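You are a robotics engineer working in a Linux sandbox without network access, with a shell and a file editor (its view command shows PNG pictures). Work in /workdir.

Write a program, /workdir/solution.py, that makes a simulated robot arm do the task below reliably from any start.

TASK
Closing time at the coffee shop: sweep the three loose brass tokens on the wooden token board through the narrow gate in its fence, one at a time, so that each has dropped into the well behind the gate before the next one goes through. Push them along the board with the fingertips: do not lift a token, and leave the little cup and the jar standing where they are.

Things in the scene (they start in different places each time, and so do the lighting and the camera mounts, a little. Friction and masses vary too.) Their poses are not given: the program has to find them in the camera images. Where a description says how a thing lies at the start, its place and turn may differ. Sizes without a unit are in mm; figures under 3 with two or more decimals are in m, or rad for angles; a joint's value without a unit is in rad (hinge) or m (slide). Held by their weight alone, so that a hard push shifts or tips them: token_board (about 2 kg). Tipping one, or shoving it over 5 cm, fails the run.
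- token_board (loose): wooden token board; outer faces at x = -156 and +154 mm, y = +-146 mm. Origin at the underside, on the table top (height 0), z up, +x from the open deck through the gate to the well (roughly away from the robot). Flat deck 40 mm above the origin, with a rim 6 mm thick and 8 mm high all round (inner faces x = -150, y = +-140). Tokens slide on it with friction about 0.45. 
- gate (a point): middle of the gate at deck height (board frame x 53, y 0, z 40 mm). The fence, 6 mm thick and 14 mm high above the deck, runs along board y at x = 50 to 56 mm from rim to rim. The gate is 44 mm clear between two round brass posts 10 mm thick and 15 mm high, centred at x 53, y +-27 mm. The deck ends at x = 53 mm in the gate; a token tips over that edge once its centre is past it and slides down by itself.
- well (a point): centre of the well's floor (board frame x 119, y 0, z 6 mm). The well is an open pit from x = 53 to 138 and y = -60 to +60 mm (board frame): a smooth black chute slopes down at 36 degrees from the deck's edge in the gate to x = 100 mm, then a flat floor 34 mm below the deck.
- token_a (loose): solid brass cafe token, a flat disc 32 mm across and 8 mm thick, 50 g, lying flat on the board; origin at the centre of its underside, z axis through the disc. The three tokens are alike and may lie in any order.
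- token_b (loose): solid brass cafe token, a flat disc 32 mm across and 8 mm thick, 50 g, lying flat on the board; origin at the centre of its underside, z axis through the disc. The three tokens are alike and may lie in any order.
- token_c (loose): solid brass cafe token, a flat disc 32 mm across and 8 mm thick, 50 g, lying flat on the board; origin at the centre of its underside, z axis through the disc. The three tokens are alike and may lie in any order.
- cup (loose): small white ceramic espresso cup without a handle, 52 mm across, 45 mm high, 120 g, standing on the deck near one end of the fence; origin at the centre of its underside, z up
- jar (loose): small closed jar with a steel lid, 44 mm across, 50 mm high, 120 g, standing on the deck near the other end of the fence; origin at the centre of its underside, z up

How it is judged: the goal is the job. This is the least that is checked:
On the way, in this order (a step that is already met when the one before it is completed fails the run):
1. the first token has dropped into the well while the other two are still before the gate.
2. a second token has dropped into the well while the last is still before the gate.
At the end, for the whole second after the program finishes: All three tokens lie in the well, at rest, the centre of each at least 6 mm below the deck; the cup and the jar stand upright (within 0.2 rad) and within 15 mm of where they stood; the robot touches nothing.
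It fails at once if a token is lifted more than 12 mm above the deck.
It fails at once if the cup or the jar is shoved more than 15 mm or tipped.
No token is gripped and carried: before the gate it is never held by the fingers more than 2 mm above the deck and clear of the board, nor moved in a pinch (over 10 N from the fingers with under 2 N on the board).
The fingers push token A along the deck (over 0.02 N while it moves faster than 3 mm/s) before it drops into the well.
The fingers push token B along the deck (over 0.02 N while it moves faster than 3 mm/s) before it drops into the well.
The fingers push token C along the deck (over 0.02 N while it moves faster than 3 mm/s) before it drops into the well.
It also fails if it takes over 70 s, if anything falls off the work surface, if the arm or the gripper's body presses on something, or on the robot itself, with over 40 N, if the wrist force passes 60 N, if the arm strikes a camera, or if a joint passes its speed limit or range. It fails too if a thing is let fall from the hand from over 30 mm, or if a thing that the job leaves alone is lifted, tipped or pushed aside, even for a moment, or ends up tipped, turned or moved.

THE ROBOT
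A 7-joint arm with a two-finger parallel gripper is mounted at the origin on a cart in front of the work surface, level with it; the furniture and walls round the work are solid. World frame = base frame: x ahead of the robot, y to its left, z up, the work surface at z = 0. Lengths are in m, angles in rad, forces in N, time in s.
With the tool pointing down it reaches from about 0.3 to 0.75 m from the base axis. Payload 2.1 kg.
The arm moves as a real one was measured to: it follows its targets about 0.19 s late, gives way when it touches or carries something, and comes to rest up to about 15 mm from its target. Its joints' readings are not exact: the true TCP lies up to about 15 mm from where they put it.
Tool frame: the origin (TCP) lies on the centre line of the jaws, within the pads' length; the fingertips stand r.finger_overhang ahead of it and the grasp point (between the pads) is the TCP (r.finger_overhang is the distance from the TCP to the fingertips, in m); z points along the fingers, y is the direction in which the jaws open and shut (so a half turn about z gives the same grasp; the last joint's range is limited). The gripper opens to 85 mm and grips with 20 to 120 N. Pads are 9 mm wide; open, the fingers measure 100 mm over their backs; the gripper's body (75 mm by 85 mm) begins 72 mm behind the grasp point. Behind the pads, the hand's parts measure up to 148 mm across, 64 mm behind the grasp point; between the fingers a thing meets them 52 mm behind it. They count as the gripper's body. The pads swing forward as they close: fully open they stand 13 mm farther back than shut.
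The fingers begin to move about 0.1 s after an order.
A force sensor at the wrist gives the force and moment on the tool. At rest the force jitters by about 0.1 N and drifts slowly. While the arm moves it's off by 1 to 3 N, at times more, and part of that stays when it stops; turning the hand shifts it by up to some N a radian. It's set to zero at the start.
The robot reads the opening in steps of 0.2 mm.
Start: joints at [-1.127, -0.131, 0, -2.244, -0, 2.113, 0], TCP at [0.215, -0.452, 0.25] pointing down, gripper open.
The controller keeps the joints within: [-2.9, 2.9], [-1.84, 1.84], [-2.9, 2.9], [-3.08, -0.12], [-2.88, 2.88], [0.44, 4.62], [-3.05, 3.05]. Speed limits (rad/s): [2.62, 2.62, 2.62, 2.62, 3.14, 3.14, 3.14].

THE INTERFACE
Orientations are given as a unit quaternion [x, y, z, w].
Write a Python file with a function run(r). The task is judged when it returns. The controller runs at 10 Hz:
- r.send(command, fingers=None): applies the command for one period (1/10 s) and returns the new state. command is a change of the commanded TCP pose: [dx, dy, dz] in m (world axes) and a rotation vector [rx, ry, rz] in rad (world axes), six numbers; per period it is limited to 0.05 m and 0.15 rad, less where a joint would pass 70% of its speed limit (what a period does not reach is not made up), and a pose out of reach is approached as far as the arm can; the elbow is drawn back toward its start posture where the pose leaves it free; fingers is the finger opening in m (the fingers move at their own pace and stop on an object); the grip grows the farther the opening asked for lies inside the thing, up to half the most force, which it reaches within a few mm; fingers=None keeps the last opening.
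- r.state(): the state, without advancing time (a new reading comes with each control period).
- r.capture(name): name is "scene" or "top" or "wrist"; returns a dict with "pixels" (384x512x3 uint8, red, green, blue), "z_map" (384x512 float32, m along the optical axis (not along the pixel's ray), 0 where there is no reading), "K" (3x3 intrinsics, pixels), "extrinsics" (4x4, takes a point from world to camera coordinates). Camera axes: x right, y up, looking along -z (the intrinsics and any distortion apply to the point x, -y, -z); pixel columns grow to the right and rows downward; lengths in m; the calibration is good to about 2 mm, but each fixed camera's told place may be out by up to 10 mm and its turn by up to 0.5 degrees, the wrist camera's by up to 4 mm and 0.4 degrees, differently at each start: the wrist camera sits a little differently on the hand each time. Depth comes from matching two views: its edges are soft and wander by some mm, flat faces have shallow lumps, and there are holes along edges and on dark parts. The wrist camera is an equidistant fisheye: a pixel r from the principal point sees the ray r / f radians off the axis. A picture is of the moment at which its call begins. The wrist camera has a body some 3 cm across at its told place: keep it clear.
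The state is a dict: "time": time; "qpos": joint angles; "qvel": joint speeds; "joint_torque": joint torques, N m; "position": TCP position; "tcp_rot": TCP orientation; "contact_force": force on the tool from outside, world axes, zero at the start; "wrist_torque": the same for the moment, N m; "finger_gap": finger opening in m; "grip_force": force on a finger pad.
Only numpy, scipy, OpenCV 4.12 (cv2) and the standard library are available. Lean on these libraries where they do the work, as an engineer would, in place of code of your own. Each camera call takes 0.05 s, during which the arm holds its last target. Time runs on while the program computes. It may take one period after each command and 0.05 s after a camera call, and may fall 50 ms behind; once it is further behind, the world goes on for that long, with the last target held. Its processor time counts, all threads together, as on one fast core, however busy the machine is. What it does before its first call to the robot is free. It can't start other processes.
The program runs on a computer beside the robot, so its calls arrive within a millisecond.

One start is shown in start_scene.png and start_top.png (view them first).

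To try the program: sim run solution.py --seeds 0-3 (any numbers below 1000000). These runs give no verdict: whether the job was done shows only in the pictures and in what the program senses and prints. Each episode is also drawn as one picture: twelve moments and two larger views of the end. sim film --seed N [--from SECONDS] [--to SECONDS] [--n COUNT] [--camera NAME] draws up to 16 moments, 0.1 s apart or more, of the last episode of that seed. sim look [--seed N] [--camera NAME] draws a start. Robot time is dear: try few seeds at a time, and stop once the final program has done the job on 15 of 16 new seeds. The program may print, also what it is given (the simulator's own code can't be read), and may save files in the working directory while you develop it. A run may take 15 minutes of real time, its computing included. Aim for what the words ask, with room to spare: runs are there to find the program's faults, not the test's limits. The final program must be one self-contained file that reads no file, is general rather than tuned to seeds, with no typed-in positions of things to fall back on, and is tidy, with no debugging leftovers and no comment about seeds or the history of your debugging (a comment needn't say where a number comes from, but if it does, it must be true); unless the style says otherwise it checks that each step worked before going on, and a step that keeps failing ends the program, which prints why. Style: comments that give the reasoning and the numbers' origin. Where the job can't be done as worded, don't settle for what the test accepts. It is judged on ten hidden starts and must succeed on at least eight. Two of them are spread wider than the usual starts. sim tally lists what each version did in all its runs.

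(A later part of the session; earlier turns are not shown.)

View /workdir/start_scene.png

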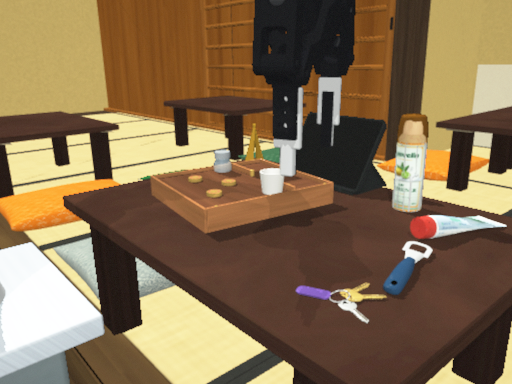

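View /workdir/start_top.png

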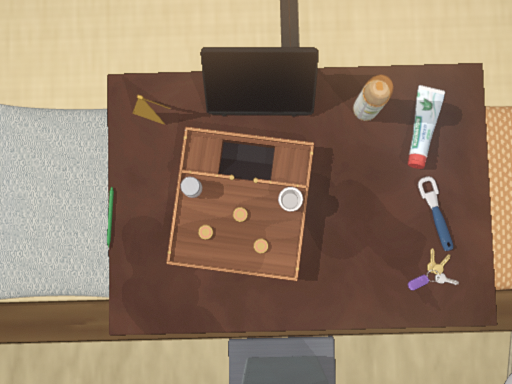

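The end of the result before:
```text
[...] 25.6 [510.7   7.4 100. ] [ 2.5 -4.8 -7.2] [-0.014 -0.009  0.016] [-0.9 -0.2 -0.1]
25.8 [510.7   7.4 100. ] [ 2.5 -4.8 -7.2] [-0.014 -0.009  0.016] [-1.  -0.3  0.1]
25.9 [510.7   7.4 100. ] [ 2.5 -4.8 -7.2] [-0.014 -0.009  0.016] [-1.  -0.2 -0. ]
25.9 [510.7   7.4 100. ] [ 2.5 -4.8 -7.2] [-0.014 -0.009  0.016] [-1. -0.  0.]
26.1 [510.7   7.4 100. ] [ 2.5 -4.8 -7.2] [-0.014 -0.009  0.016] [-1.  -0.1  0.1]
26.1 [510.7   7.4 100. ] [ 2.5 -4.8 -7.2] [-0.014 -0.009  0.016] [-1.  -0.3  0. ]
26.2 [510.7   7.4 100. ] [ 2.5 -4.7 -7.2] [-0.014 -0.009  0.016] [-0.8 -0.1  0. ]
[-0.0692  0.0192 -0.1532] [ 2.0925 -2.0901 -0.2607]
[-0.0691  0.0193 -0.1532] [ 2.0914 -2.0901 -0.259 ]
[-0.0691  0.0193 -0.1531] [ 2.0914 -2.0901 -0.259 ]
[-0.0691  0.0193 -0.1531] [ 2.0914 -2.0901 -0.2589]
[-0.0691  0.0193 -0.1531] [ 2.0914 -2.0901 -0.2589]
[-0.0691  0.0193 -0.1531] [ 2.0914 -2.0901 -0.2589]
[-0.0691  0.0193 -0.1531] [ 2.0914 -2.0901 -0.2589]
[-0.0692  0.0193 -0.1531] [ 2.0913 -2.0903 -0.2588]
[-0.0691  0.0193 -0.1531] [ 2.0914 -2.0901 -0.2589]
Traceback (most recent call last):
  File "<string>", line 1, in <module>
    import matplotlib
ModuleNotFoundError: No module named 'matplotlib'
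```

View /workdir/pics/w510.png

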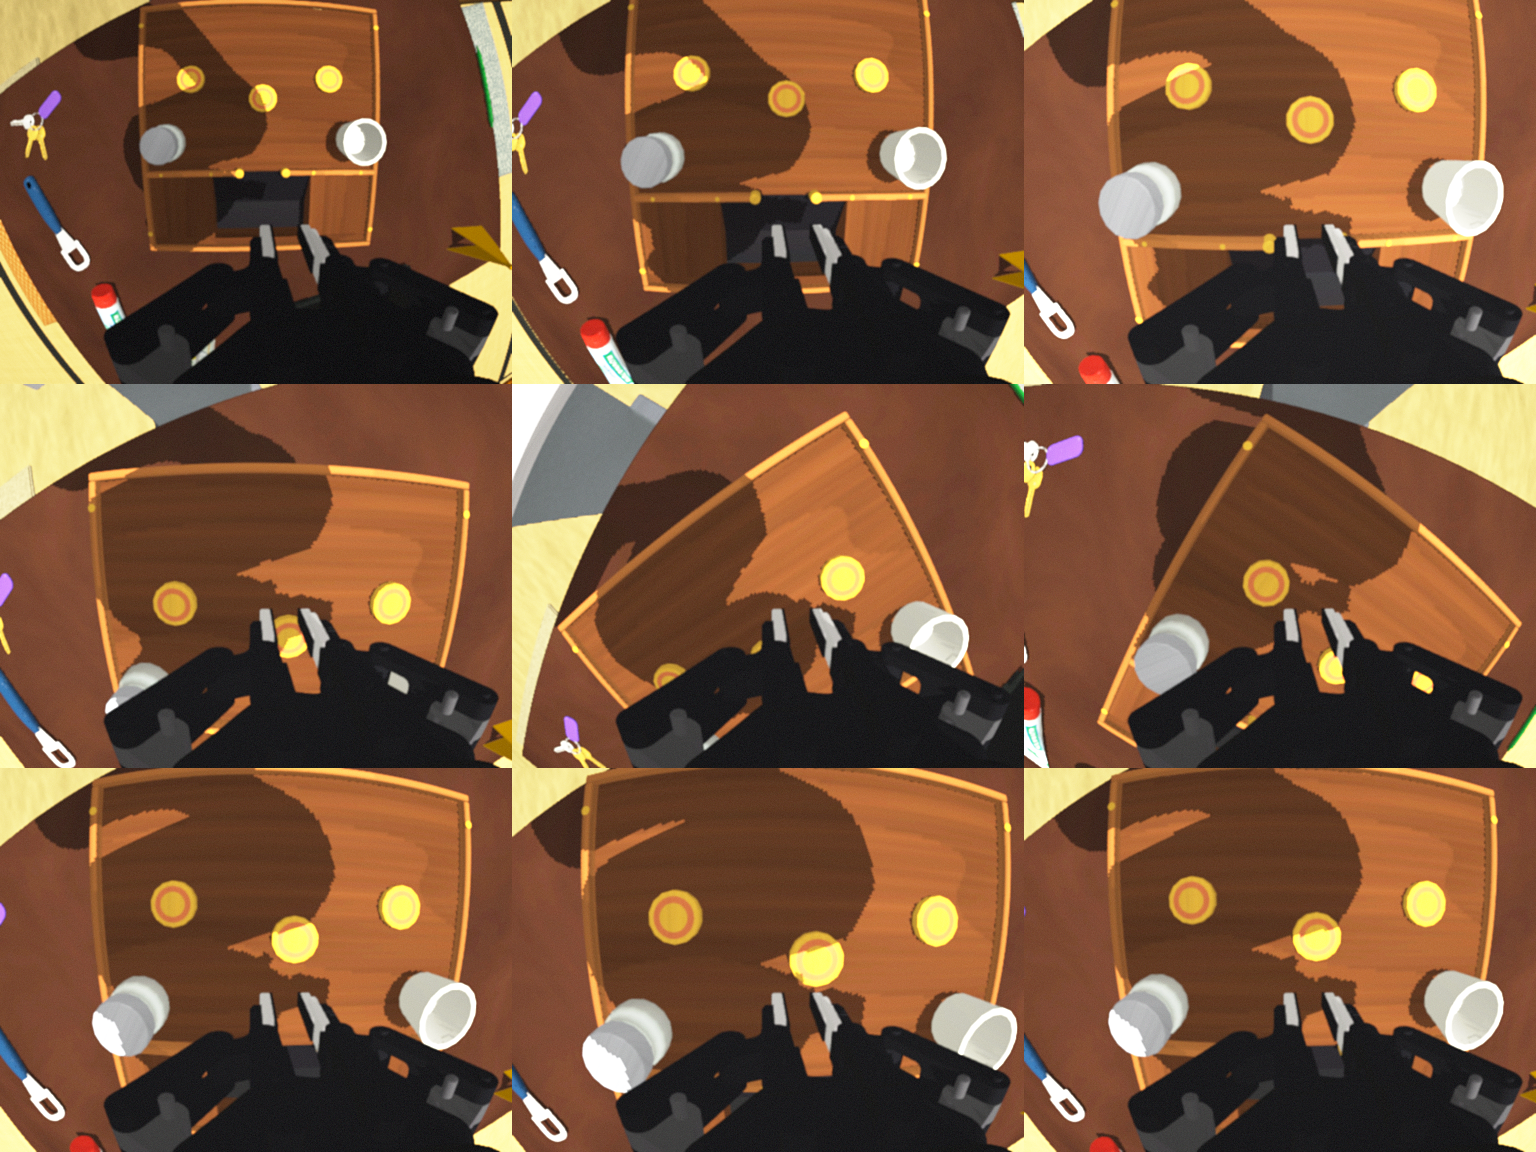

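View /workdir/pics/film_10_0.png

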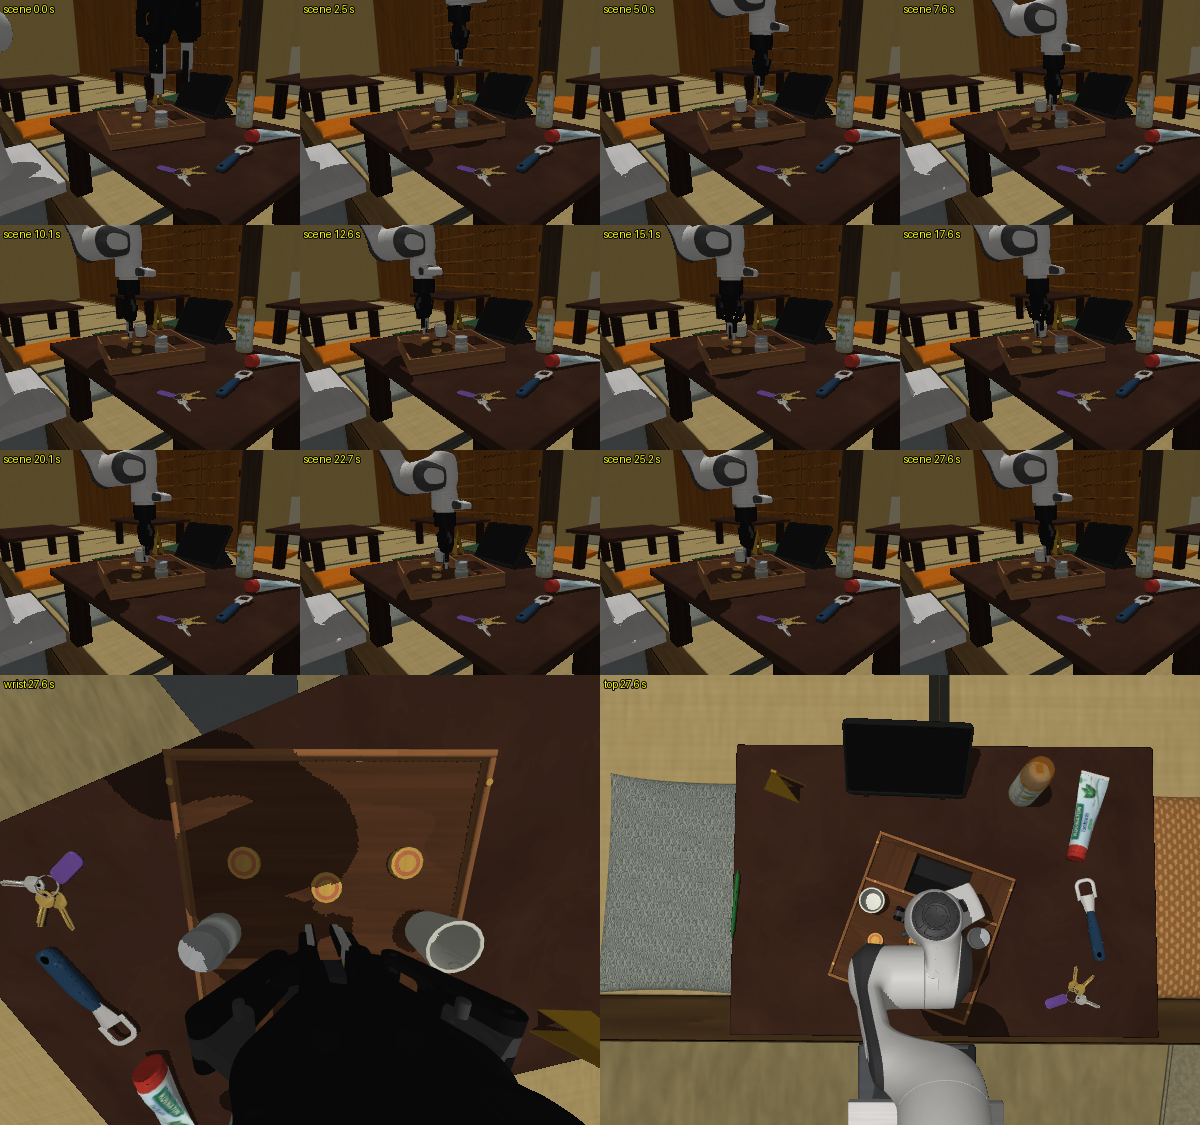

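```bash
cd /workdir; cat > v3.py <<'E'
import numpy as np,pickle,glob,cv2
from scipy.spatial.transform import Rotation as Rot
np.set_printoptions(precision=4,suppress=True,linewidth=170)
rows=[]
def proj(p,P):
    c=P@p['extrinsics'][:3,:3].T+p['extrinsics'][:3,3];c=c*[1,-1,-1]
    rr=np.hypot(c[...,0],c[...,1]);k=np.arctan2(rr,c[...,2])/rr*p['K'][0,0]
    return c[...,:2]*k[...,None]+p['K'][:2,2]
for f in ['510','549']:
    log,pics=pickle.load(open(f'data/p_{f}.pkl','rb'))
    row=[]
    for i in (8,4):
        p=pics[i];s=p['state'];R=Rot.from_quat(s['tcp_rot'])
        im=cv2.resize(p['pixels'][170:320,230:350,::-1],None,fx=5,fy=5,interpolation=cv2.INTER_CUBIC)
        for x in (-.0045,.0045):
          for y in (-.008,.008):
            for z in (.019,0):
              uv=(proj(p,s['position']+R.apply([x,y,z]))-[230,170]+.5)*5-.5
              cv2.circle(im,tuple(int(round(a)) for a in uv),2,(0,255,0) if x<0 else (255,0,0),-1)
        row.append(im)
    z=pics[8]['z_map'][170:320,230:350];h=cv2.applyColorMap(np.clip((z-.12)/.1*255,0,255).astype('u1'),cv2.COLORMAP_TURBO);h[z==0]=0
    row.append(cv2.resize(h,None,fx=5,fy=5,interpolation=0))
    rows.append(np.hstack(row))
cv2.imwrite('pics/a.png',np.vstack(rows))
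DH=[(0,.333,0),(0,0,-np.pi/2),(0,.316,np.pi/2),(.0825,0,np.pi/2),(-.0825,.384,-np.pi/2),(0,0,np.pi/2),(.088,0,np.pi/2)]
def fk(q):
    T=np.eye(4);ax=[]
    for (a,d,al),t in zip(DH,q):
        ca,sa,c,s=np.cos(al),np.sin(al),np.cos(t),np.sin(t)
        T=T@np.array([[c,-s,0,a],[s*ca,c*ca,-sa,-d*sa],[s*sa,c*sa,ca,d*ca],[0,0,0,1]]);ax.append((T[:3,2],T[:3,3]))
    return T,ax
for f in ['510','549']:
  log,pics=pickle.load(open(f'data/p_{f}.pkl','rb'))
  for k,(cp,q,s) in enumerate(log):
    T,ax=fk(s['qpos'])
    if k==0:print(T[:3,:3].T@(s['position']-T[:3,3]),Rot.from_matrix(T[:3,:3].T@Rot.from_quat(s['tcp_rot']).as_matrix()).as_rotvec())
    J=np.array([np.r_[np.cross(z,s['position']-o),z] for z,o in ax]).T
    e=np.r_[cp-s['position'],(Rot.from_quat(q)*Rot.from_quat(s['tcp_rot']).inv()).as_rotvec()]
    dq=np.linalg.solve(np.vstack([J,np.eye(7)[2]]),np.r_[e,0])
    if k%6==0 and k>20:print(round(s['time'],1),np.round(s['qpos'],3),np.round(dq*1e3,1),np.round(s['qvel']*1e3))
E
python3 v3.py
```

View /workdir/pics/a.png

```text
[-0.     -0.      0.2794] [ 0.  0. -0.]
2.5 [-0.404  0.055  0.395 -2.042 -0.013  2.108  0.328] [ -4.9  17.    0.   33.1 -19.1 -32.9  10.6] [ 81. 139. -39. 121. -22. -19.   0.]
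3.1 [-0.341  0.065  0.324 -2.03  -0.014  2.103  0.328] [  1.5   5.7   0.   21.2 -12.1 -28.    6.2] [ 118.    0. -115.    1.   -0.    0.   -1.]
3.9 [-0.278  0.098  0.26  -2.047 -0.015  2.13   0.328] [  2.4  23.9   0.  -30.4 -22.3  64.4  13.8] [  95.  143.  -99. -115.  -20.  227.   -0.]
4.5 [-0.225  0.178  0.206 -2.107 -0.027  2.263  0.328] [  2.2   0.    0.   -8.1 -19.9  25.2  20.6] [ 76.  90. -79. -30.   0.  92.  -0.]
5.0 [-0.185  0.184  0.166 -2.107 -0.027  2.271  0.328] [  1.3  -7.5   0.   -7.2 -10.9  17.7  14.4] [ 58.   0. -59.   0.   0.   2.  -1.]
5.8 [-0.152  0.191  0.134 -2.144 -0.027  2.321  0.328] [  4.3  14.9   0.  -47.1 -11.8  74.3  21.8] [  60.   77.  -45. -203.   -1.  274.   14.]
6.3 [-0.12   0.236  0.109 -2.213 -0.027  2.429  0.335] [  1.1  -7.    0.   -8.  -10.8  19.3  18. ] [ 34.  -1. -37.  -0.  -0.   7.   0.]
7.0 [-0.101  0.236  0.089 -2.213 -0.027  2.43   0.335] [ 1.3 -7.4  0.  -8.  -3.9 18.2 13.2] [ 29.  -0. -29.   0.  -0.   1.   0.]
7.7 [-0.08   0.221  0.078 -2.247 -0.027  2.446  0.342] [  5.6 -50.6   0.  -59.2   6.1  30.6  15.1] [  39.  -90.  -12. -136.    0.   43.   25.]
8.2 [-0.058  0.161  0.072 -2.332 -0.027  2.47   0.357] [  6.5 -48.4   0.  -56.4  13.9  30.5  11.7] [  36.  -96.   -9. -136.   -0.   41.   26.]
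8.8 [-0.036  0.104  0.067 -2.412 -0.027  2.493  0.373] [  7.6 -48.7   0.  -54.6  20.8  29.3   8.6] [  35.  -97.   -5. -133.    0.   35.   29.]
9.4 [-0.015  0.046  0.065 -2.491 -0.024  2.512  0.39 ] [  8.9 -49.    0.  -53.   23.9  28.3   7.3] [  36.  -97.   -2. -128.    9.   30.   27.]
10.1 [-0.001  0.021  0.057 -2.52  -0.022  2.519  0.396] [  3.4 -24.    0.  -22.7  22.5  21.3   1.7] [ 15.  -0. -17.   0.   0.   1.   0.]
10.8 [ 0.009  0.021  0.049 -2.52  -0.022  2.519  0.419] [ 18.  -15.7   0.  -11.6  23.3  17.5  93.2] [ 36.   1.  -0.   1.   0.   5. 361.]
11.3 [ 0.055  0.021  0.049 -2.514 -0.022  2.521  0.747] [ 20.8  11.2   0.   17.3  20.8   7.1 116.4] [ 74.  -0.  -0.  29.   0.   1. 576.]
11.9 [ 0.1    0.039  0.049 -2.487 -0.022  2.521  1.071] [ 7.7 12.4  0.  15.4 17.7  1.7 26.8] [ 44.  38.   0.  38.   0.   1. 217.]
12.6 [ 0.103  0.043  0.049 -2.483 -0.022  2.521  1.092] [ 5.   8.   0.  11.8 17.6  1.8  4.9] [ 2.  0. -1.  0.  0. -1.  2.]
13.2 [ 0.104  0.043  0.04  -2.483 -0.022  2.521  1.005] [ -17.8  -11.     0.   -13.7   18.7    9.2 -129.8] [   1.   -1.  -68.    0.   -0.    0. -504.]
13.8 [ 0.093  0.042  0.008 -2.497 -0.022  2.521  0.676] [ -20.5  -35.8    0.   -34.3   19.    17.8 -135.6] [ -42.  -18.  -40.  -35.   -1.   -1. -560.]
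14.4 [ 0.069  0.018 -0.016 -2.526 -0.022  2.521  0.339] [ -20.9  -35.3    0.   -35.7   17.9   24.4 -134.5] [ -41.  -41.  -39.  -48.   -0.    3. -561.]
15.1 [ 0.043 -0.004 -0.04  -2.553 -0.022  2.527  0.001] [ -21.6  -34.2    0.   -34.    15.6   23.8 -133.3] [ -44.  -35.  -42.  -44.    0.    8. -563.]
15.7 [ 0.018 -0.021 -0.059 -2.574 -0.022  2.531 -0.272] [ -4.8 -25.9   0.  -23.8  15.9  20.8 -31.5] [ -6. -11.  -0.  -9.  -0.   1. -77.]
16.2 [ 0.017 -0.022 -0.059 -2.575 -0.022  2.531 -0.281] [ -4.1 -25.1   0.  -23.2  16.1  20.6 -23.3] [-5.  0.  0.  0.  0. -0. -4.]
16.9 [ 0.015 -0.022 -0.052 -2.567 -0.02   2.534 -0.204] [10.  23.9  0.  31.2 21.   4.2 70.2] [  1.   6.  42.  61.   0.  -0. 337.]
17.6 [ 0.015  0.026 -0.033 -2.504 -0.02   2.534  0.003] [ 10.8  33.5   0.   43.6  23.2 -14.   70.6] [ -0. 106.  27. 121.  -0.   0. 343.]
18.1 [ 0.015  0.086 -0.02  -2.431 -0.02   2.532  0.209] [ 14.7  30.7   0.   48.8  23.2 -33.9  72.5] [ 14.  96.  11. 127.   0. -27. 340.]
18.8 [ 0.027  0.129 -0.019 -2.374 -0.02   2.517  0.343] [  7.6   6.6   0.   19.2  24.4 -26.6   5.4] [-0.  9. -1.  5.  1. -0. 18.]
19.4 [ 0.027  0.129 -0.019 -2.374 -0.02   2.517  0.345] [  7.6   6.3   0.   19.   24.5 -26.4   3.2] [-1.  0.  0. -0. -1. -0. -1.]
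20.1 [ 0.027  0.135 -0.019 -2.374 -0.02   2.517  0.345] [  7.2  12.8   0.   17.   24.6 -11.4   2.9] [-0. 20.  1.  1. -1.  0.  0.]
20.6 [ 0.027  0.147 -0.019 -2.373 -0.02   2.517  0.346] [ 6.7 14.5  0.  14.2 24.7  3.4  2.5] [ 1. 19. -0.  3.  1. -0.  1.]
21.2 [ 0.027  0.159 -0.018 -2.371 -0.02   2.517  0.346] [ 6.2 15.7  0.  10.7 24.9 18.   2.1] [ 0. 20.  2.  2.  0.  3.  0.]
21.9 [ 0.027  0.172 -0.018 -2.371 -0.02   2.529  0.347] [ 6.  15.3  0.   9.3 25.2 20.4  1.5] [ 0. 24.  1.  0. -1. 23. -0.]
22.4 [ 0.027  0.186 -0.018 -2.371 -0.02   2.543  0.347] [ 5.8 14.9  0.   8.3 25.7 21.   0.9] [-1. 24.  1. -1. -0. 24.  1.]
23.1 [ 0.027  0.2   -0.017 -2.371 -0.02   2.557  0.347] [ 5.7 14.6  0.   7.6 26.1 21.5  0.3] [ 1. 24. -1. -0.  0. 24.  0.]
23.8 [ 0.027  0.205 -0.017 -2.371 -0.02   2.561  0.347] [ 5.7 -3.4  0.   8.1 26.3  2.7 -0. ] [-0.  1. -0.  0.  0. -0. -0.]
24.4 [ 0.027  0.201 -0.017 -2.36  -0.02   2.561  0.347] [  5.6 -27.    0.   -0.6  25.9 -26.2  -0.2] [ -0. -30.   1.  -0.   0.   0.  -0.]
24.9 [ 0.027  0.176 -0.017 -2.36  -0.02   2.544  0.347] [  5.5 -27.8   0.    2.6  25.1 -38.8   0.3] [  0. -47.  -0.   2.  -0. -48.  -1.]
25.6 [ 0.027  0.153 -0.017 -2.358 -0.02   2.52   0.347] [  5.3 -17.2   0.    3.   24.2 -29.4   1.1] [ 1. -9.  1.  1.  0. -7. -0.]
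26.1 [ 0.027  0.152 -0.017 -2.358 -0.02   2.52   0.347] [  5.2 -17.    0.    3.   24.2 -29.    1.1] [-0. -0. -1.  0.  0. -0.  1.]
[ 0.     -0.      0.2794] [ 0.  0. -0.]
2.5 [-0.327 -0.085  0.41  -2.184  0.043  2.112  0.028] [ 84.2 128.8   0.  135.5 -64.5 -22.7  31.9] [ 345.  479.   80.  492. -225.   -1.   54.]
3.1 [-0.11   0.232  0.424 -1.82  -0.098  2.048  0.037] [ 10.4  48.4   0.   69.9 -27.9 -44.7   5.5] [ 230.  374.  -25.  433.  -74. -111.   -1.]
3.8 [-0.033  0.269  0.346 -1.77  -0.101  2.034  0.037] [  2.7   3.4   0.   20.9   0.6 -29.6 -11.4] [ 129.    0. -129.    9.    1.    1.    0.]
4.5 [ 0.036  0.284  0.273 -1.78  -0.101  2.045  0.033] [ -1.6  21.6   0.  -34.9   6.9  62.9 -10.8] [ 103.  107. -116. -119.   -1.  184.    0.]
5.0 [ 0.091  0.359  0.208 -1.85  -0.101  2.183  0.033] [ -0.3  -2.7   0.   -9.1  11.5  22.9 -14.4] [ 76.  81. -86. -36.  -0.  97.   0.]
5.7 [ 0.13   0.364  0.166 -1.851 -0.089  2.192  0.025] [ -0.7 -10.6   0.   -8.1  17.8  14.9 -18.4] [ 58.  -1. -63.  -1.  27.   2. -19.]
6.3 [ 0.161  0.366  0.13  -1.89  -0.077  2.24   0.017] [ -2.8   4.4   0.  -54.8  13.   71.4 -14.7] [  42.   32.  -56. -232.    5.  261.   -4.]
7.0 [ 0.184  0.394  0.102 -1.971 -0.072  2.345  0.014] [  0.2  -8.    0.   -8.5  17.8  17.8 -18.7] [ 33.  -1. -33.   2.  20.   8. -13.]
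7.5 [ 0.202  0.394  0.083 -1.971 -0.062  2.347  0.008] [  0.1  -8.7   0.   -8.6  17.7  16.5 -18.9] [ 27.   0. -28.   1.  15.   1. -10.]
8.2 [ 0.213  0.375  0.068 -2.013 -0.053  2.367  0.   ] [ -1.3 -53.1   0.  -67.6  19.8  33.6 -20.1] [  14. -102.  -21. -161.   16.   57.  -12.]
8.8 [ 0.221  0.31   0.057 -2.111 -0.044  2.401 -0.007] [ -1.  -50.3   0.  -63.8  20.8  33.2 -21.3] [  12. -103.  -17. -160.   12.   57.  -10.]
9.4 [ 0.227  0.248  0.048 -2.205 -0.038  2.432 -0.012] [ -0.6 -50.    0.  -61.3  21.9  32.  -22.4] [   8. -103.  -13. -154.    9.   50.  -10.]
10.1 [ 0.231  0.187  0.041 -2.295 -0.033  2.46  -0.018] [ -0.2 -49.8   0.  -59.   23.1  30.8 -23.6] [   7. -103.  -11. -148.    7.   45.   -9.]
10.7 [ 0.236  0.161  0.035 -2.329 -0.031  2.47  -0.019] [  0.7 -23.8   0.  -24.1  22.7  20.7 -23. ] [ 7. -0. -8.  0.  3.  1. -2.]
11.3 [ 0.242  0.161  0.03  -2.329 -0.026  2.47  -0.013] [ 15.6 -24.5   0.  -24.8  20.6  20.   83.4] [ 40.  -0. -17.  -1.  41.   1. 221.]
11.9 [ 0.296  0.161  0.026 -2.33  -0.024  2.47   0.303] [ 15.6 -24.9   0.  -24.4  20.2  19.6 115.2] [ 89.   0. -10.  -0.  -1.  -0. 578.]
12.6 [ 0.347  0.161  0.021 -2.33  -0.024  2.47   0.628] [  1.7 -23.7   0.  -22.7  19.3  19.8  24.3] [ 47.  -1.  -3.   1.  -0.  -0. 219.]
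13.2 [ 0.35   0.161  0.017 -2.33  -0.024  2.47   0.648] [  3.  -23.8   0.  -22.8  19.9  20.    4.3] [ 0. -1.  0.  1. -0. -0.  0.]
13.8 [ 0.35   0.161  0.009 -2.33  -0.024  2.47   0.559] [ -19.1  -25.7    0.   -25.9   19.1   22.1 -128.9] [ -15.   -0.  -48.    1.   -0.    1. -501.]
14.4 [ 0.307  0.161  0.004 -2.33  -0.024  2.47   0.228] [ -18.2  -25.4    0.   -25.5   20.1   22.  -133.4] [ -78.   -0.   -0.    1.   -0.    0. -557.]
15.1 [ 0.259  0.161  0.004 -2.33  -0.024  2.471 -0.108] [ -17.8  -22.3    0.   -21.    20.2   19.9 -132.7] [ -79.   -0.   -0.    0.   -0.    1. -558.]
15.7 [ 0.212  0.161  0.004 -2.33  -0.024  2.472 -0.444] [ -17.1  -16.5    0.   -12.6   20.3   16.7 -131.9] [ -78.   -0.    1.   -0.    1.    0. -557.]
16.2 [ 0.173  0.161  0.004 -2.33  -0.022  2.472 -0.713] [ -1.  -12.1   0.   -6.1  20.6  13.3 -31. ] [ -2.  -0.  -0.   1.  -0.   0. -74.]
16.9 [ 0.173  0.161  0.004 -2.33  -0.022  2.472 -0.721] [ -1.1 -12.1   0.   -6.   20.8  13.2 -23.3] [-0.  0.  0. -0. -0. -0. -0.]
17.6 [ 0.181  0.161  0.004 -2.318 -0.018  2.472 -0.639] [19.5 21.7  0.  30.8 17.2 -2.5 81.2] [ 65.  14.  -0.  55.  -1.  -1. 363.]
18.1 [ 0.219  0.199  0.004 -2.267 -0.018  2.472 -0.416] [ 15.1  26.2   0.   41.5  16.  -22.4  80.6] [ 56.  75.  -0.  96.   1.  -1. 370.]
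18.8 [ 0.253  0.242  0.003 -2.206 -0.016  2.464 -0.195] [ 12.1  26.2   0.   46.8  13.5 -36.1  80.4] [ 63.  72. -10. 109.   4. -37. 363.]
19.4 [ 0.279  0.275 -0.003 -2.158 -0.014  2.448 -0.054] [  1.6   8.2   0.   22.1  15.1 -28.3   9.5] [ 0.  7. -8.  5.  0. -1. 14.]
19.9 [ 0.279  0.276 -0.004 -2.158 -0.014  2.448 -0.052] [  2.5   8.    0.   21.9  15.5 -28.1   7.4] [-1. -0. -1. -0.  1. -0.  0.]
20.6 [ 0.279  0.282 -0.004 -2.158 -0.014  2.448 -0.052] [  2.4  13.3   0.   19.9  15.5 -14.9   7.2] [ 1. 18. -0. -0.  1.  0. -0.]
21.2 [ 0.279  0.292 -0.004 -2.157 -0.014  2.448 -0.052] [ 2.4 14.4  0.  17.2 15.5 -1.8  7. ] [ 1. 18.  0.  3.  0. -0. -0.]
21.9 [ 0.279  0.303 -0.004 -2.156 -0.014  2.448 -0.052] [ 2.3 15.1  0.  14.  15.5 11.1  6.8] [ 0. 18. -0.  3.  0.  1.  1.]
22.4 [ 0.279  0.314 -0.004 -2.155 -0.014  2.455 -0.051] [ 2.3 15.2  0.  12.  15.5 17.3  6.6] [ 0. 21.  0. -0. -0. 20.  1.]
23.1 [ 0.279  0.326 -0.004 -2.155 -0.014  2.467 -0.051] [ 2.3 14.8  0.  11.1 15.6 17.8  6.4] [-0. 21. -0. -1. -0. 21.  1.]
23.6 [ 0.279  0.339 -0.004 -2.155 -0.014  2.479 -0.051] [ 2.3 14.5  0.  10.5 15.7 18.2  6.2] [-0. 20. -0. -1. -0. 20. -0.]
24.4 [ 0.279  0.341 -0.004 -2.153 -0.014  2.481 -0.05 ] [ 2.4 -6.2  0.   9.6 15.9 -3.6  5.1] [ 1. -0. -0. 28.  0. -0. -0.]
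24.9 [ 0.279  0.335 -0.004 -2.142 -0.014  2.481 -0.05 ] [  2.5 -24.9   0.    0.7  16.  -29.8   4.9] [ -1. -34.   1.   0.  -0.  -0.  -1.]
25.6 [ 0.279  0.311 -0.004 -2.142 -0.014  2.463 -0.05 ] [  2.5 -24.2   0.    3.9  15.8 -38.7   5. ] [ -0. -41.   0.   5.   0. -45.  -0.]
26.1 [ 0.279  0.298 -0.004 -2.14  -0.014  2.45  -0.05 ] [  2.5 -14.9   0.    3.7  15.6 -29.7   5.2] [ 1.  1.  0. -0.  0. -0.  1.]
```

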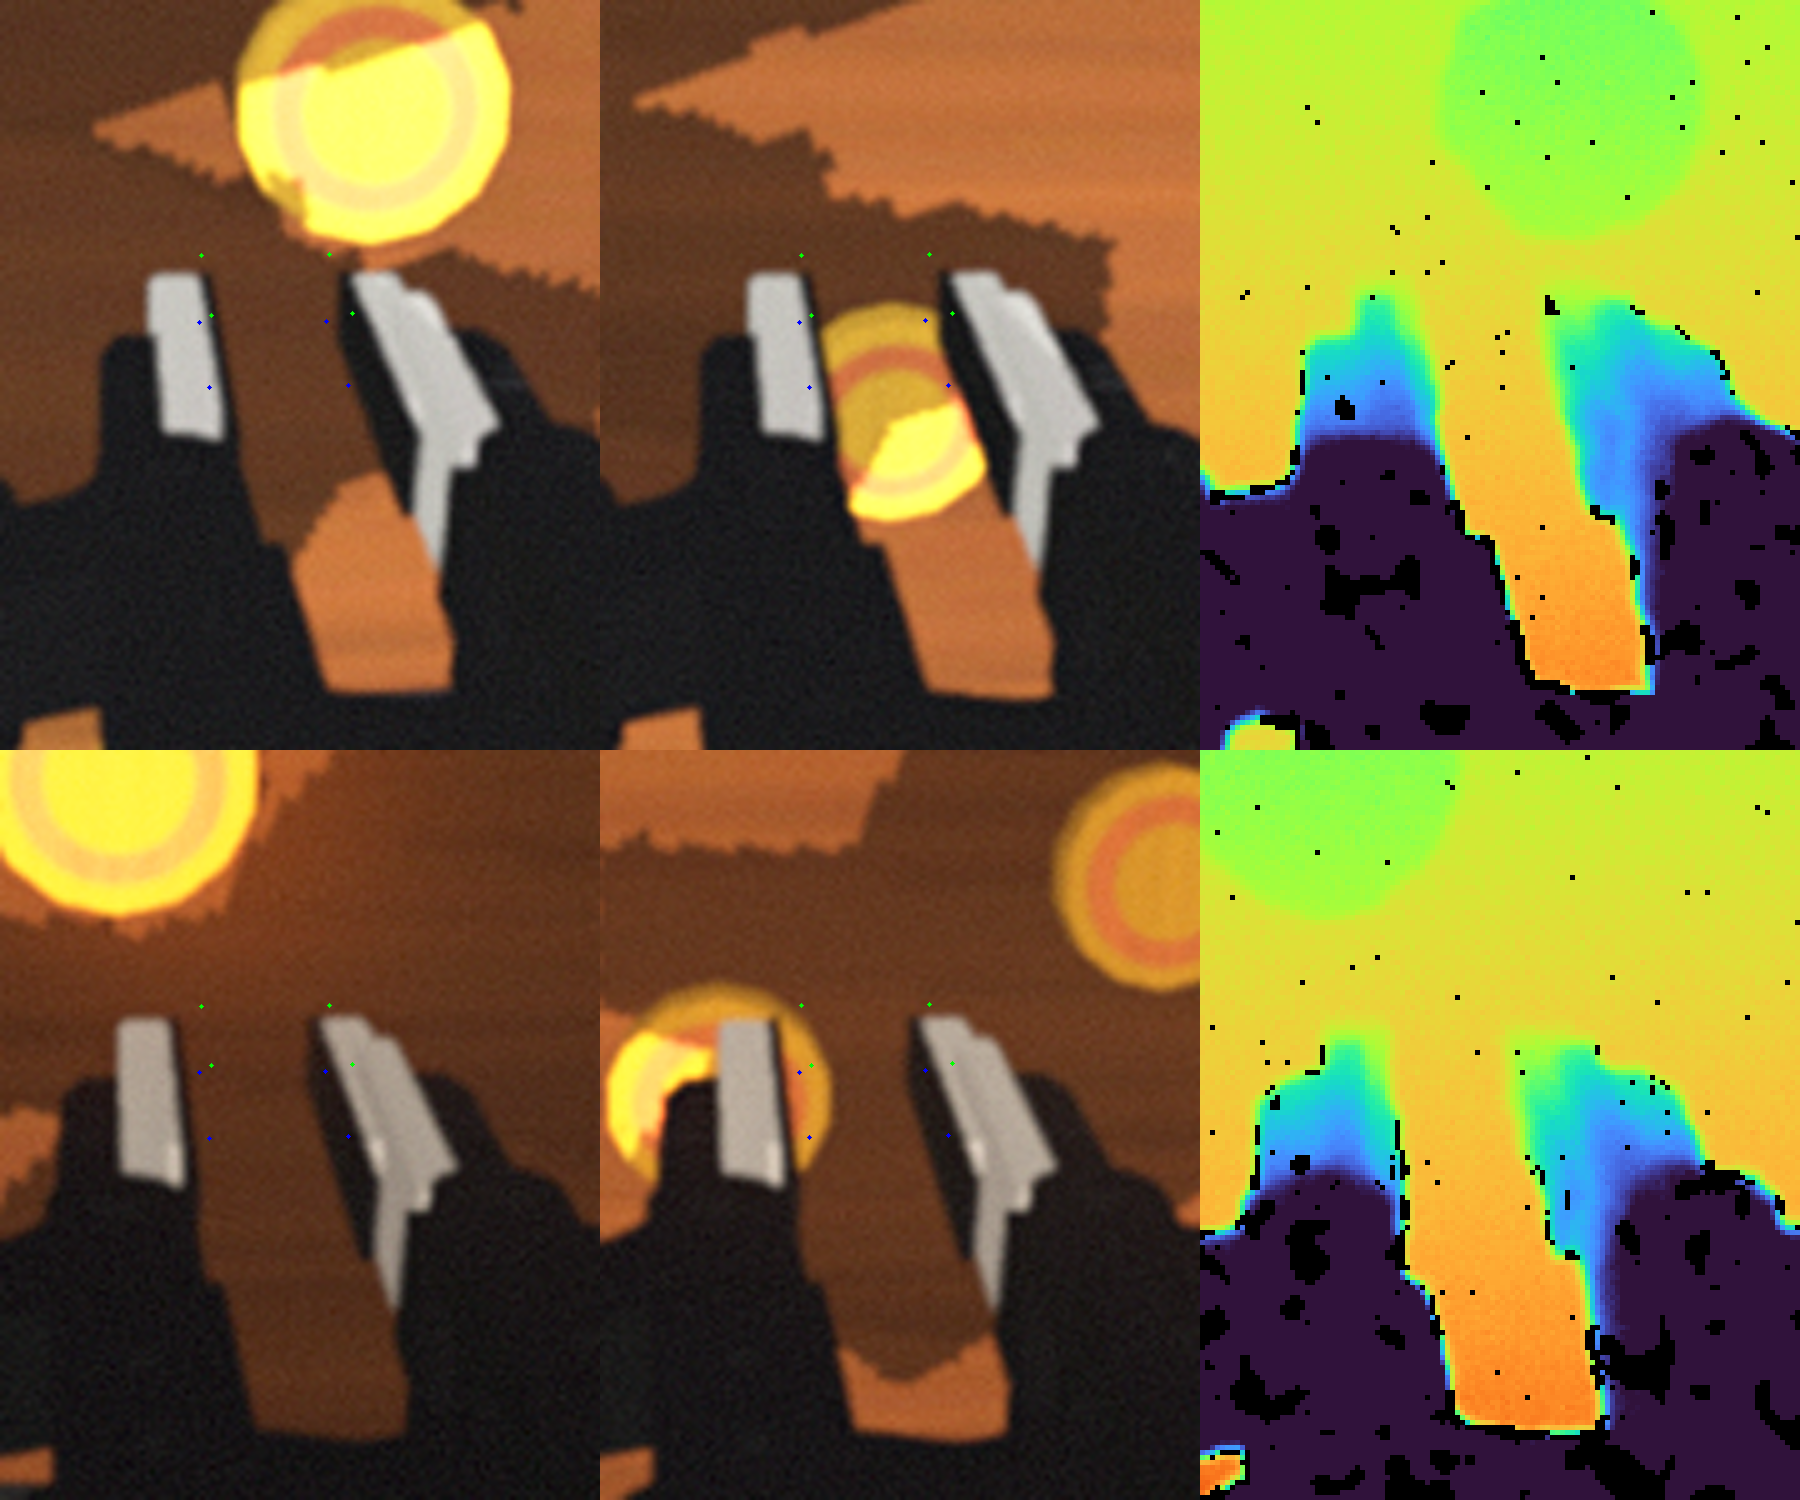

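```bash
cd /workdir; cat > v4.py <<'E'
import numpy as np,pickle,glob,cv2
from scipy.spatial.transform import Rotation as Rot
np.set_printoptions(precision=1,suppress=True,linewidth=170)
def cloud(p):
    K=p['K'];v,u=np.mgrid[:384,:512];x=(u-K[0,2])/K[0,0];y=(v-K[1,2])/K[1,1];t=np.hypot(x,y)+1e-9;k=np.tan(t)/t
    ray=np.stack([x*k,-y*k,-np.ones_like(x)],-1);T=np.linalg.inv(p['extrinsics'])
    return (ray*p['z_map'][...,None])@T[:3,:3].T+T[:3,3]
for f in ['510','549']:
    log,pics=pickle.load(open(f'data/p_{f}.pkl','rb'));ims=[]
    for p in pics[1:]:
        P=cloud(p);s=p['state'];R=Rot.from_quat(s['tcp_rot']);tip=s['position']+R.apply([0,0,.019])
        m=(P[...,2]>.028)&(P[...,2]<.06)&(p['z_map']>0);Q=P[m]-[tip[0],tip[1],0];A=np.c_[Q[:,:2],np.ones(len(Q))]
        c=np.array([0,0,np.median(Q[:,2])])
        for t in (.005,.003,.002,.0015):
            k=abs(A@c-Q[:,2])<t;c=np.linalg.lstsq(A[k],Q[k,2],rcond=None)[0]
        H=P[...,2]-(P[...,:2]-tip[:2])@c[:2]-c[2]
        im=p['pixels'].astype('f4');hue=(im[...,1]-im[...,2])/np.maximum(im[...,0]-im[...,2],20)
        h=cv2.applyColorMap(np.clip((H+.004)/.02*255,0,255).astype('u1'),cv2.COLORMAP_TURBO)
        ims.append(np.hstack([h,cv2.applyColorMap(np.clip(hue*255,0,255).astype('u1'),cv2.COLORMAP_TURBO)]))
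        n,l,st,_=cv2.connectedComponentsWithStats(cv2.morphologyEx(((H>.005)&(H<.011)).astype('u1'),cv2.MORPH_CLOSE,np.ones((3,3))))
        tk=[]
        for i in range(1,n):
            q=P[(l==i)&(p['z_map']>0)]
            if len(q)>100 and np.all(abs(np.sqrt(np.linalg.eigvalsh(np.cov(q[:,:2].T)))-.0078)<.0012):tk.append(q.mean(0)*1e3)
        print(tip*1e3,'plane',c*1e3,'tip h %.1f'%((tip[2]-c[2])*1e3),*sorted(tk,key=lambda a:a[1]))
    cv2.imwrite(f'pics/h{f}.png',np.vstack([ims[i] for i in (0,1,2,7)]))
    T=R.inv().apply(P[p['z_map']>0]-tip);T=T[(T[:,2]<.0)&(abs(T[:,0])<.05)]
    for z in range(0,90,5):
        q=T[(-T[:,2]>z*1e-3)&(-T[:,2]<z*1e-3+.005)&(abs(T[:,0])<.03)&(abs(T[:,1])<.08)]
        if len(q):print(z,np.percentile(q[:,1],[1,99])*1e3,np.percentile(q[:,0],[2,50,98])*1e3)
E
python3 v4.py; sim film --seed 0 --from 0 --to 0.7 --n 2 --camera scene
```

View /workdir/pics/h549.png

```text
[567.4 -10.7 226.6] plane [ 15.2 -23.3  51.8] tip h 174.8 [435.3 -55.8  58.7] [485.2  12.5  57.8] [485.9  93.8  55.7]
[564.1 -11.7 138.2] plane [ 15.8 -21.   50.8] tip h 87.5 [435.6 -53.3  57.4] [484.7  15.9  56.8] [486.1  96.8  55. ]
[545.5  -6.1  78.6] plane [ 16.  -18.3  49.9] tip h 28.7 [435.4 -50.8  56.7] [483.9  18.2  56.3] [485.1  98.8  54.7]
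[454.8  23.7  76.7] plane [ 16.1 -15.5  49. ] tip h 27.7 [433.9 -47.4  57.5] [484.2 102.2  56. ]
[466.1  70.   80.2] plane [ 14.2 -12.9  49.3] tip h 30.9 [485.  103.   56.8]
[438.2 -20.6  76.8] plane [ 17.9 -15.6  48.9] tip h 27.8 [432.  -48.8  57.1]
[509.6   1.2  79.3] plane [ 15.6 -16.5  49.7] tip h 29.6 [434.  -49.3  57.1] [483.3  19.6  56.8] [484.5 100.7  55.4]
[504.2   2.1  46.1] plane [ 15.9 -15.4  49. ] tip h -2.9 [434.3 -48.2  56.5] [482.8  20.7  56.2] [484.1 100.9  55. ]
[513.3   2.4  73.8] plane [ 15.8 -16.4  49.6] tip h 24.2 [434.3 -48.9  57. ] [483.2  19.9  56.7] [484.5 100.6  55.3]
0 [-59.3  38.5] [-2.8  5.  28.9]
5 [-59.1  53. ] [-4.  -0.1 28.3]
10 [-50.6  50.1] [-4.6 -1.1 25.7]
15 [-66.5  54.5] [-6.1 -2.2 23.2]
20 [-29.6  59.2] [-7.5 -3.1 24.6]
25 [-27.7  66.3] [-8.2 -4.2 26.5]
30 [-45.6  40.2] [-8.6 -5.6 13.2]
35 [-35.   33.8] [-8.7 -5.8 11.2]
40 [-23.8  44. ] [-8.3 -6.   9.6]
45 [-34.7  42.1] [-8.5 -6.  11.3]
50 [-74.4  42.9] [-8.9 -6.3 23.3]
55 [-57.4  44. ] [-10.8  -5.8  20.2]
60 [-54.8  51.5] [-12.3  -7.1  18. ]
65 [-51.2  52.5] [-11.9  -6.9  14.9]
70 [-46.8  48.1] [-12.4 -10.1  11.9]
75 [-45.8  44.1] [-11.9  -4.9  10. ]
80 [-54.2  50.3] [-14.2  -9.8  12.6]
85 [-54.5  52.2] [-16.1 -10.8  10.5]
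[608.2 174.4 225.3] plane [ 23.6 -13.1  48.9] tip h 176.4 [617.5  27.6  56.9] [530.5  50.8  56.4] [519.7 117.7  55.3] [470.1 167.7  53.3]
[604.8 171.8 136.4] plane [ 23.1 -11.   48.7] tip h 87.7 [528.9  52.8  56.1] [518.4 119.4  55.1] [469.7 169.9  53.5]
[585.7 165.7  77.9] plane [22.2 -9.  48.4] tip h 29.6 [528.3  55.   56. ] [517.7 121.7  55.2] [468.1 170.9  53.6]
[494.4 135.   76.3] plane [20.7 -7.6 47.3] tip h 29.0 [526.5  56.8  56.4] [466.4 172.4  54.4]
[478.6 181.7  75.9] plane [20.8 -6.7 47.4] tip h 28.5 [465.4 173.7  55.1]
[505.   87.7  76. ] plane [19.7 -7.8 47.3] tip h 28.7 [527.2  56.6  55.8]
[549.  153.1  79.3] plane [21. -8. 48.] tip h 31.3 [527.4  56.3  56.2] [516.9 122.5  55.5] [467.4 171.8  54. ]
[543.5 151.7  46.7] plane [20.9 -7.1 47.7] tip h -1.0 [526.9  56.8  55.9] [516.6 123.   55.3] [466.8 172.4  53.8]
[553.1 154.3  73.7] plane [21.1 -8.  48. ] tip h 25.7 [527.2  56.   56.2] [516.9 122.2  55.4] [467.1 171.5  53.9]
0 [-79.6  47.3] [-2.7 10.8 24.6]
5 [-79.2  43.4] [-4.   7.  26.7]
10 [-79.7  41.4] [-4.6  6.7 19.8]
15 [-79.7  43.2] [-6.2  5.1 18.7]
20 [-79.9  18.8] [-7.4  8.9 18.4]
25 [-78.1  40.7] [-8.2 -3.9 18.5]
30 [-72.7  33.3] [-8.4 -5.1 14.6]
35 [-61.5  27.5] [-8.3 -5.6 11.2]
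40 [-58.9  37.2] [-8.3 -4.4  8.6]
45 [-62.7  49.8] [-8.4 -6.1 12.5]
50 [-68.1  44. ] [-9.5 -5.2 23.3]
55 [-68.8  48.5] [-11.4  -5.7  23.1]
60 [-53.8  47.8] [-12.8  -8.4  17.5]
65 [-51.4  45.4] [-12.6 -10.3  15.5]
70 [-45.7  46.2] [-12.3  -8.2  10.8]
75 [-44.8  47.1] [-12.2  -4.4  10.7]
80 [-51.4  55.1] [-15.3 -10.3  11.3]
85 [-52.3  53.9] [-16.7 -10.8  11.9]
picture: /workdir/pics/part_0_0.png
```

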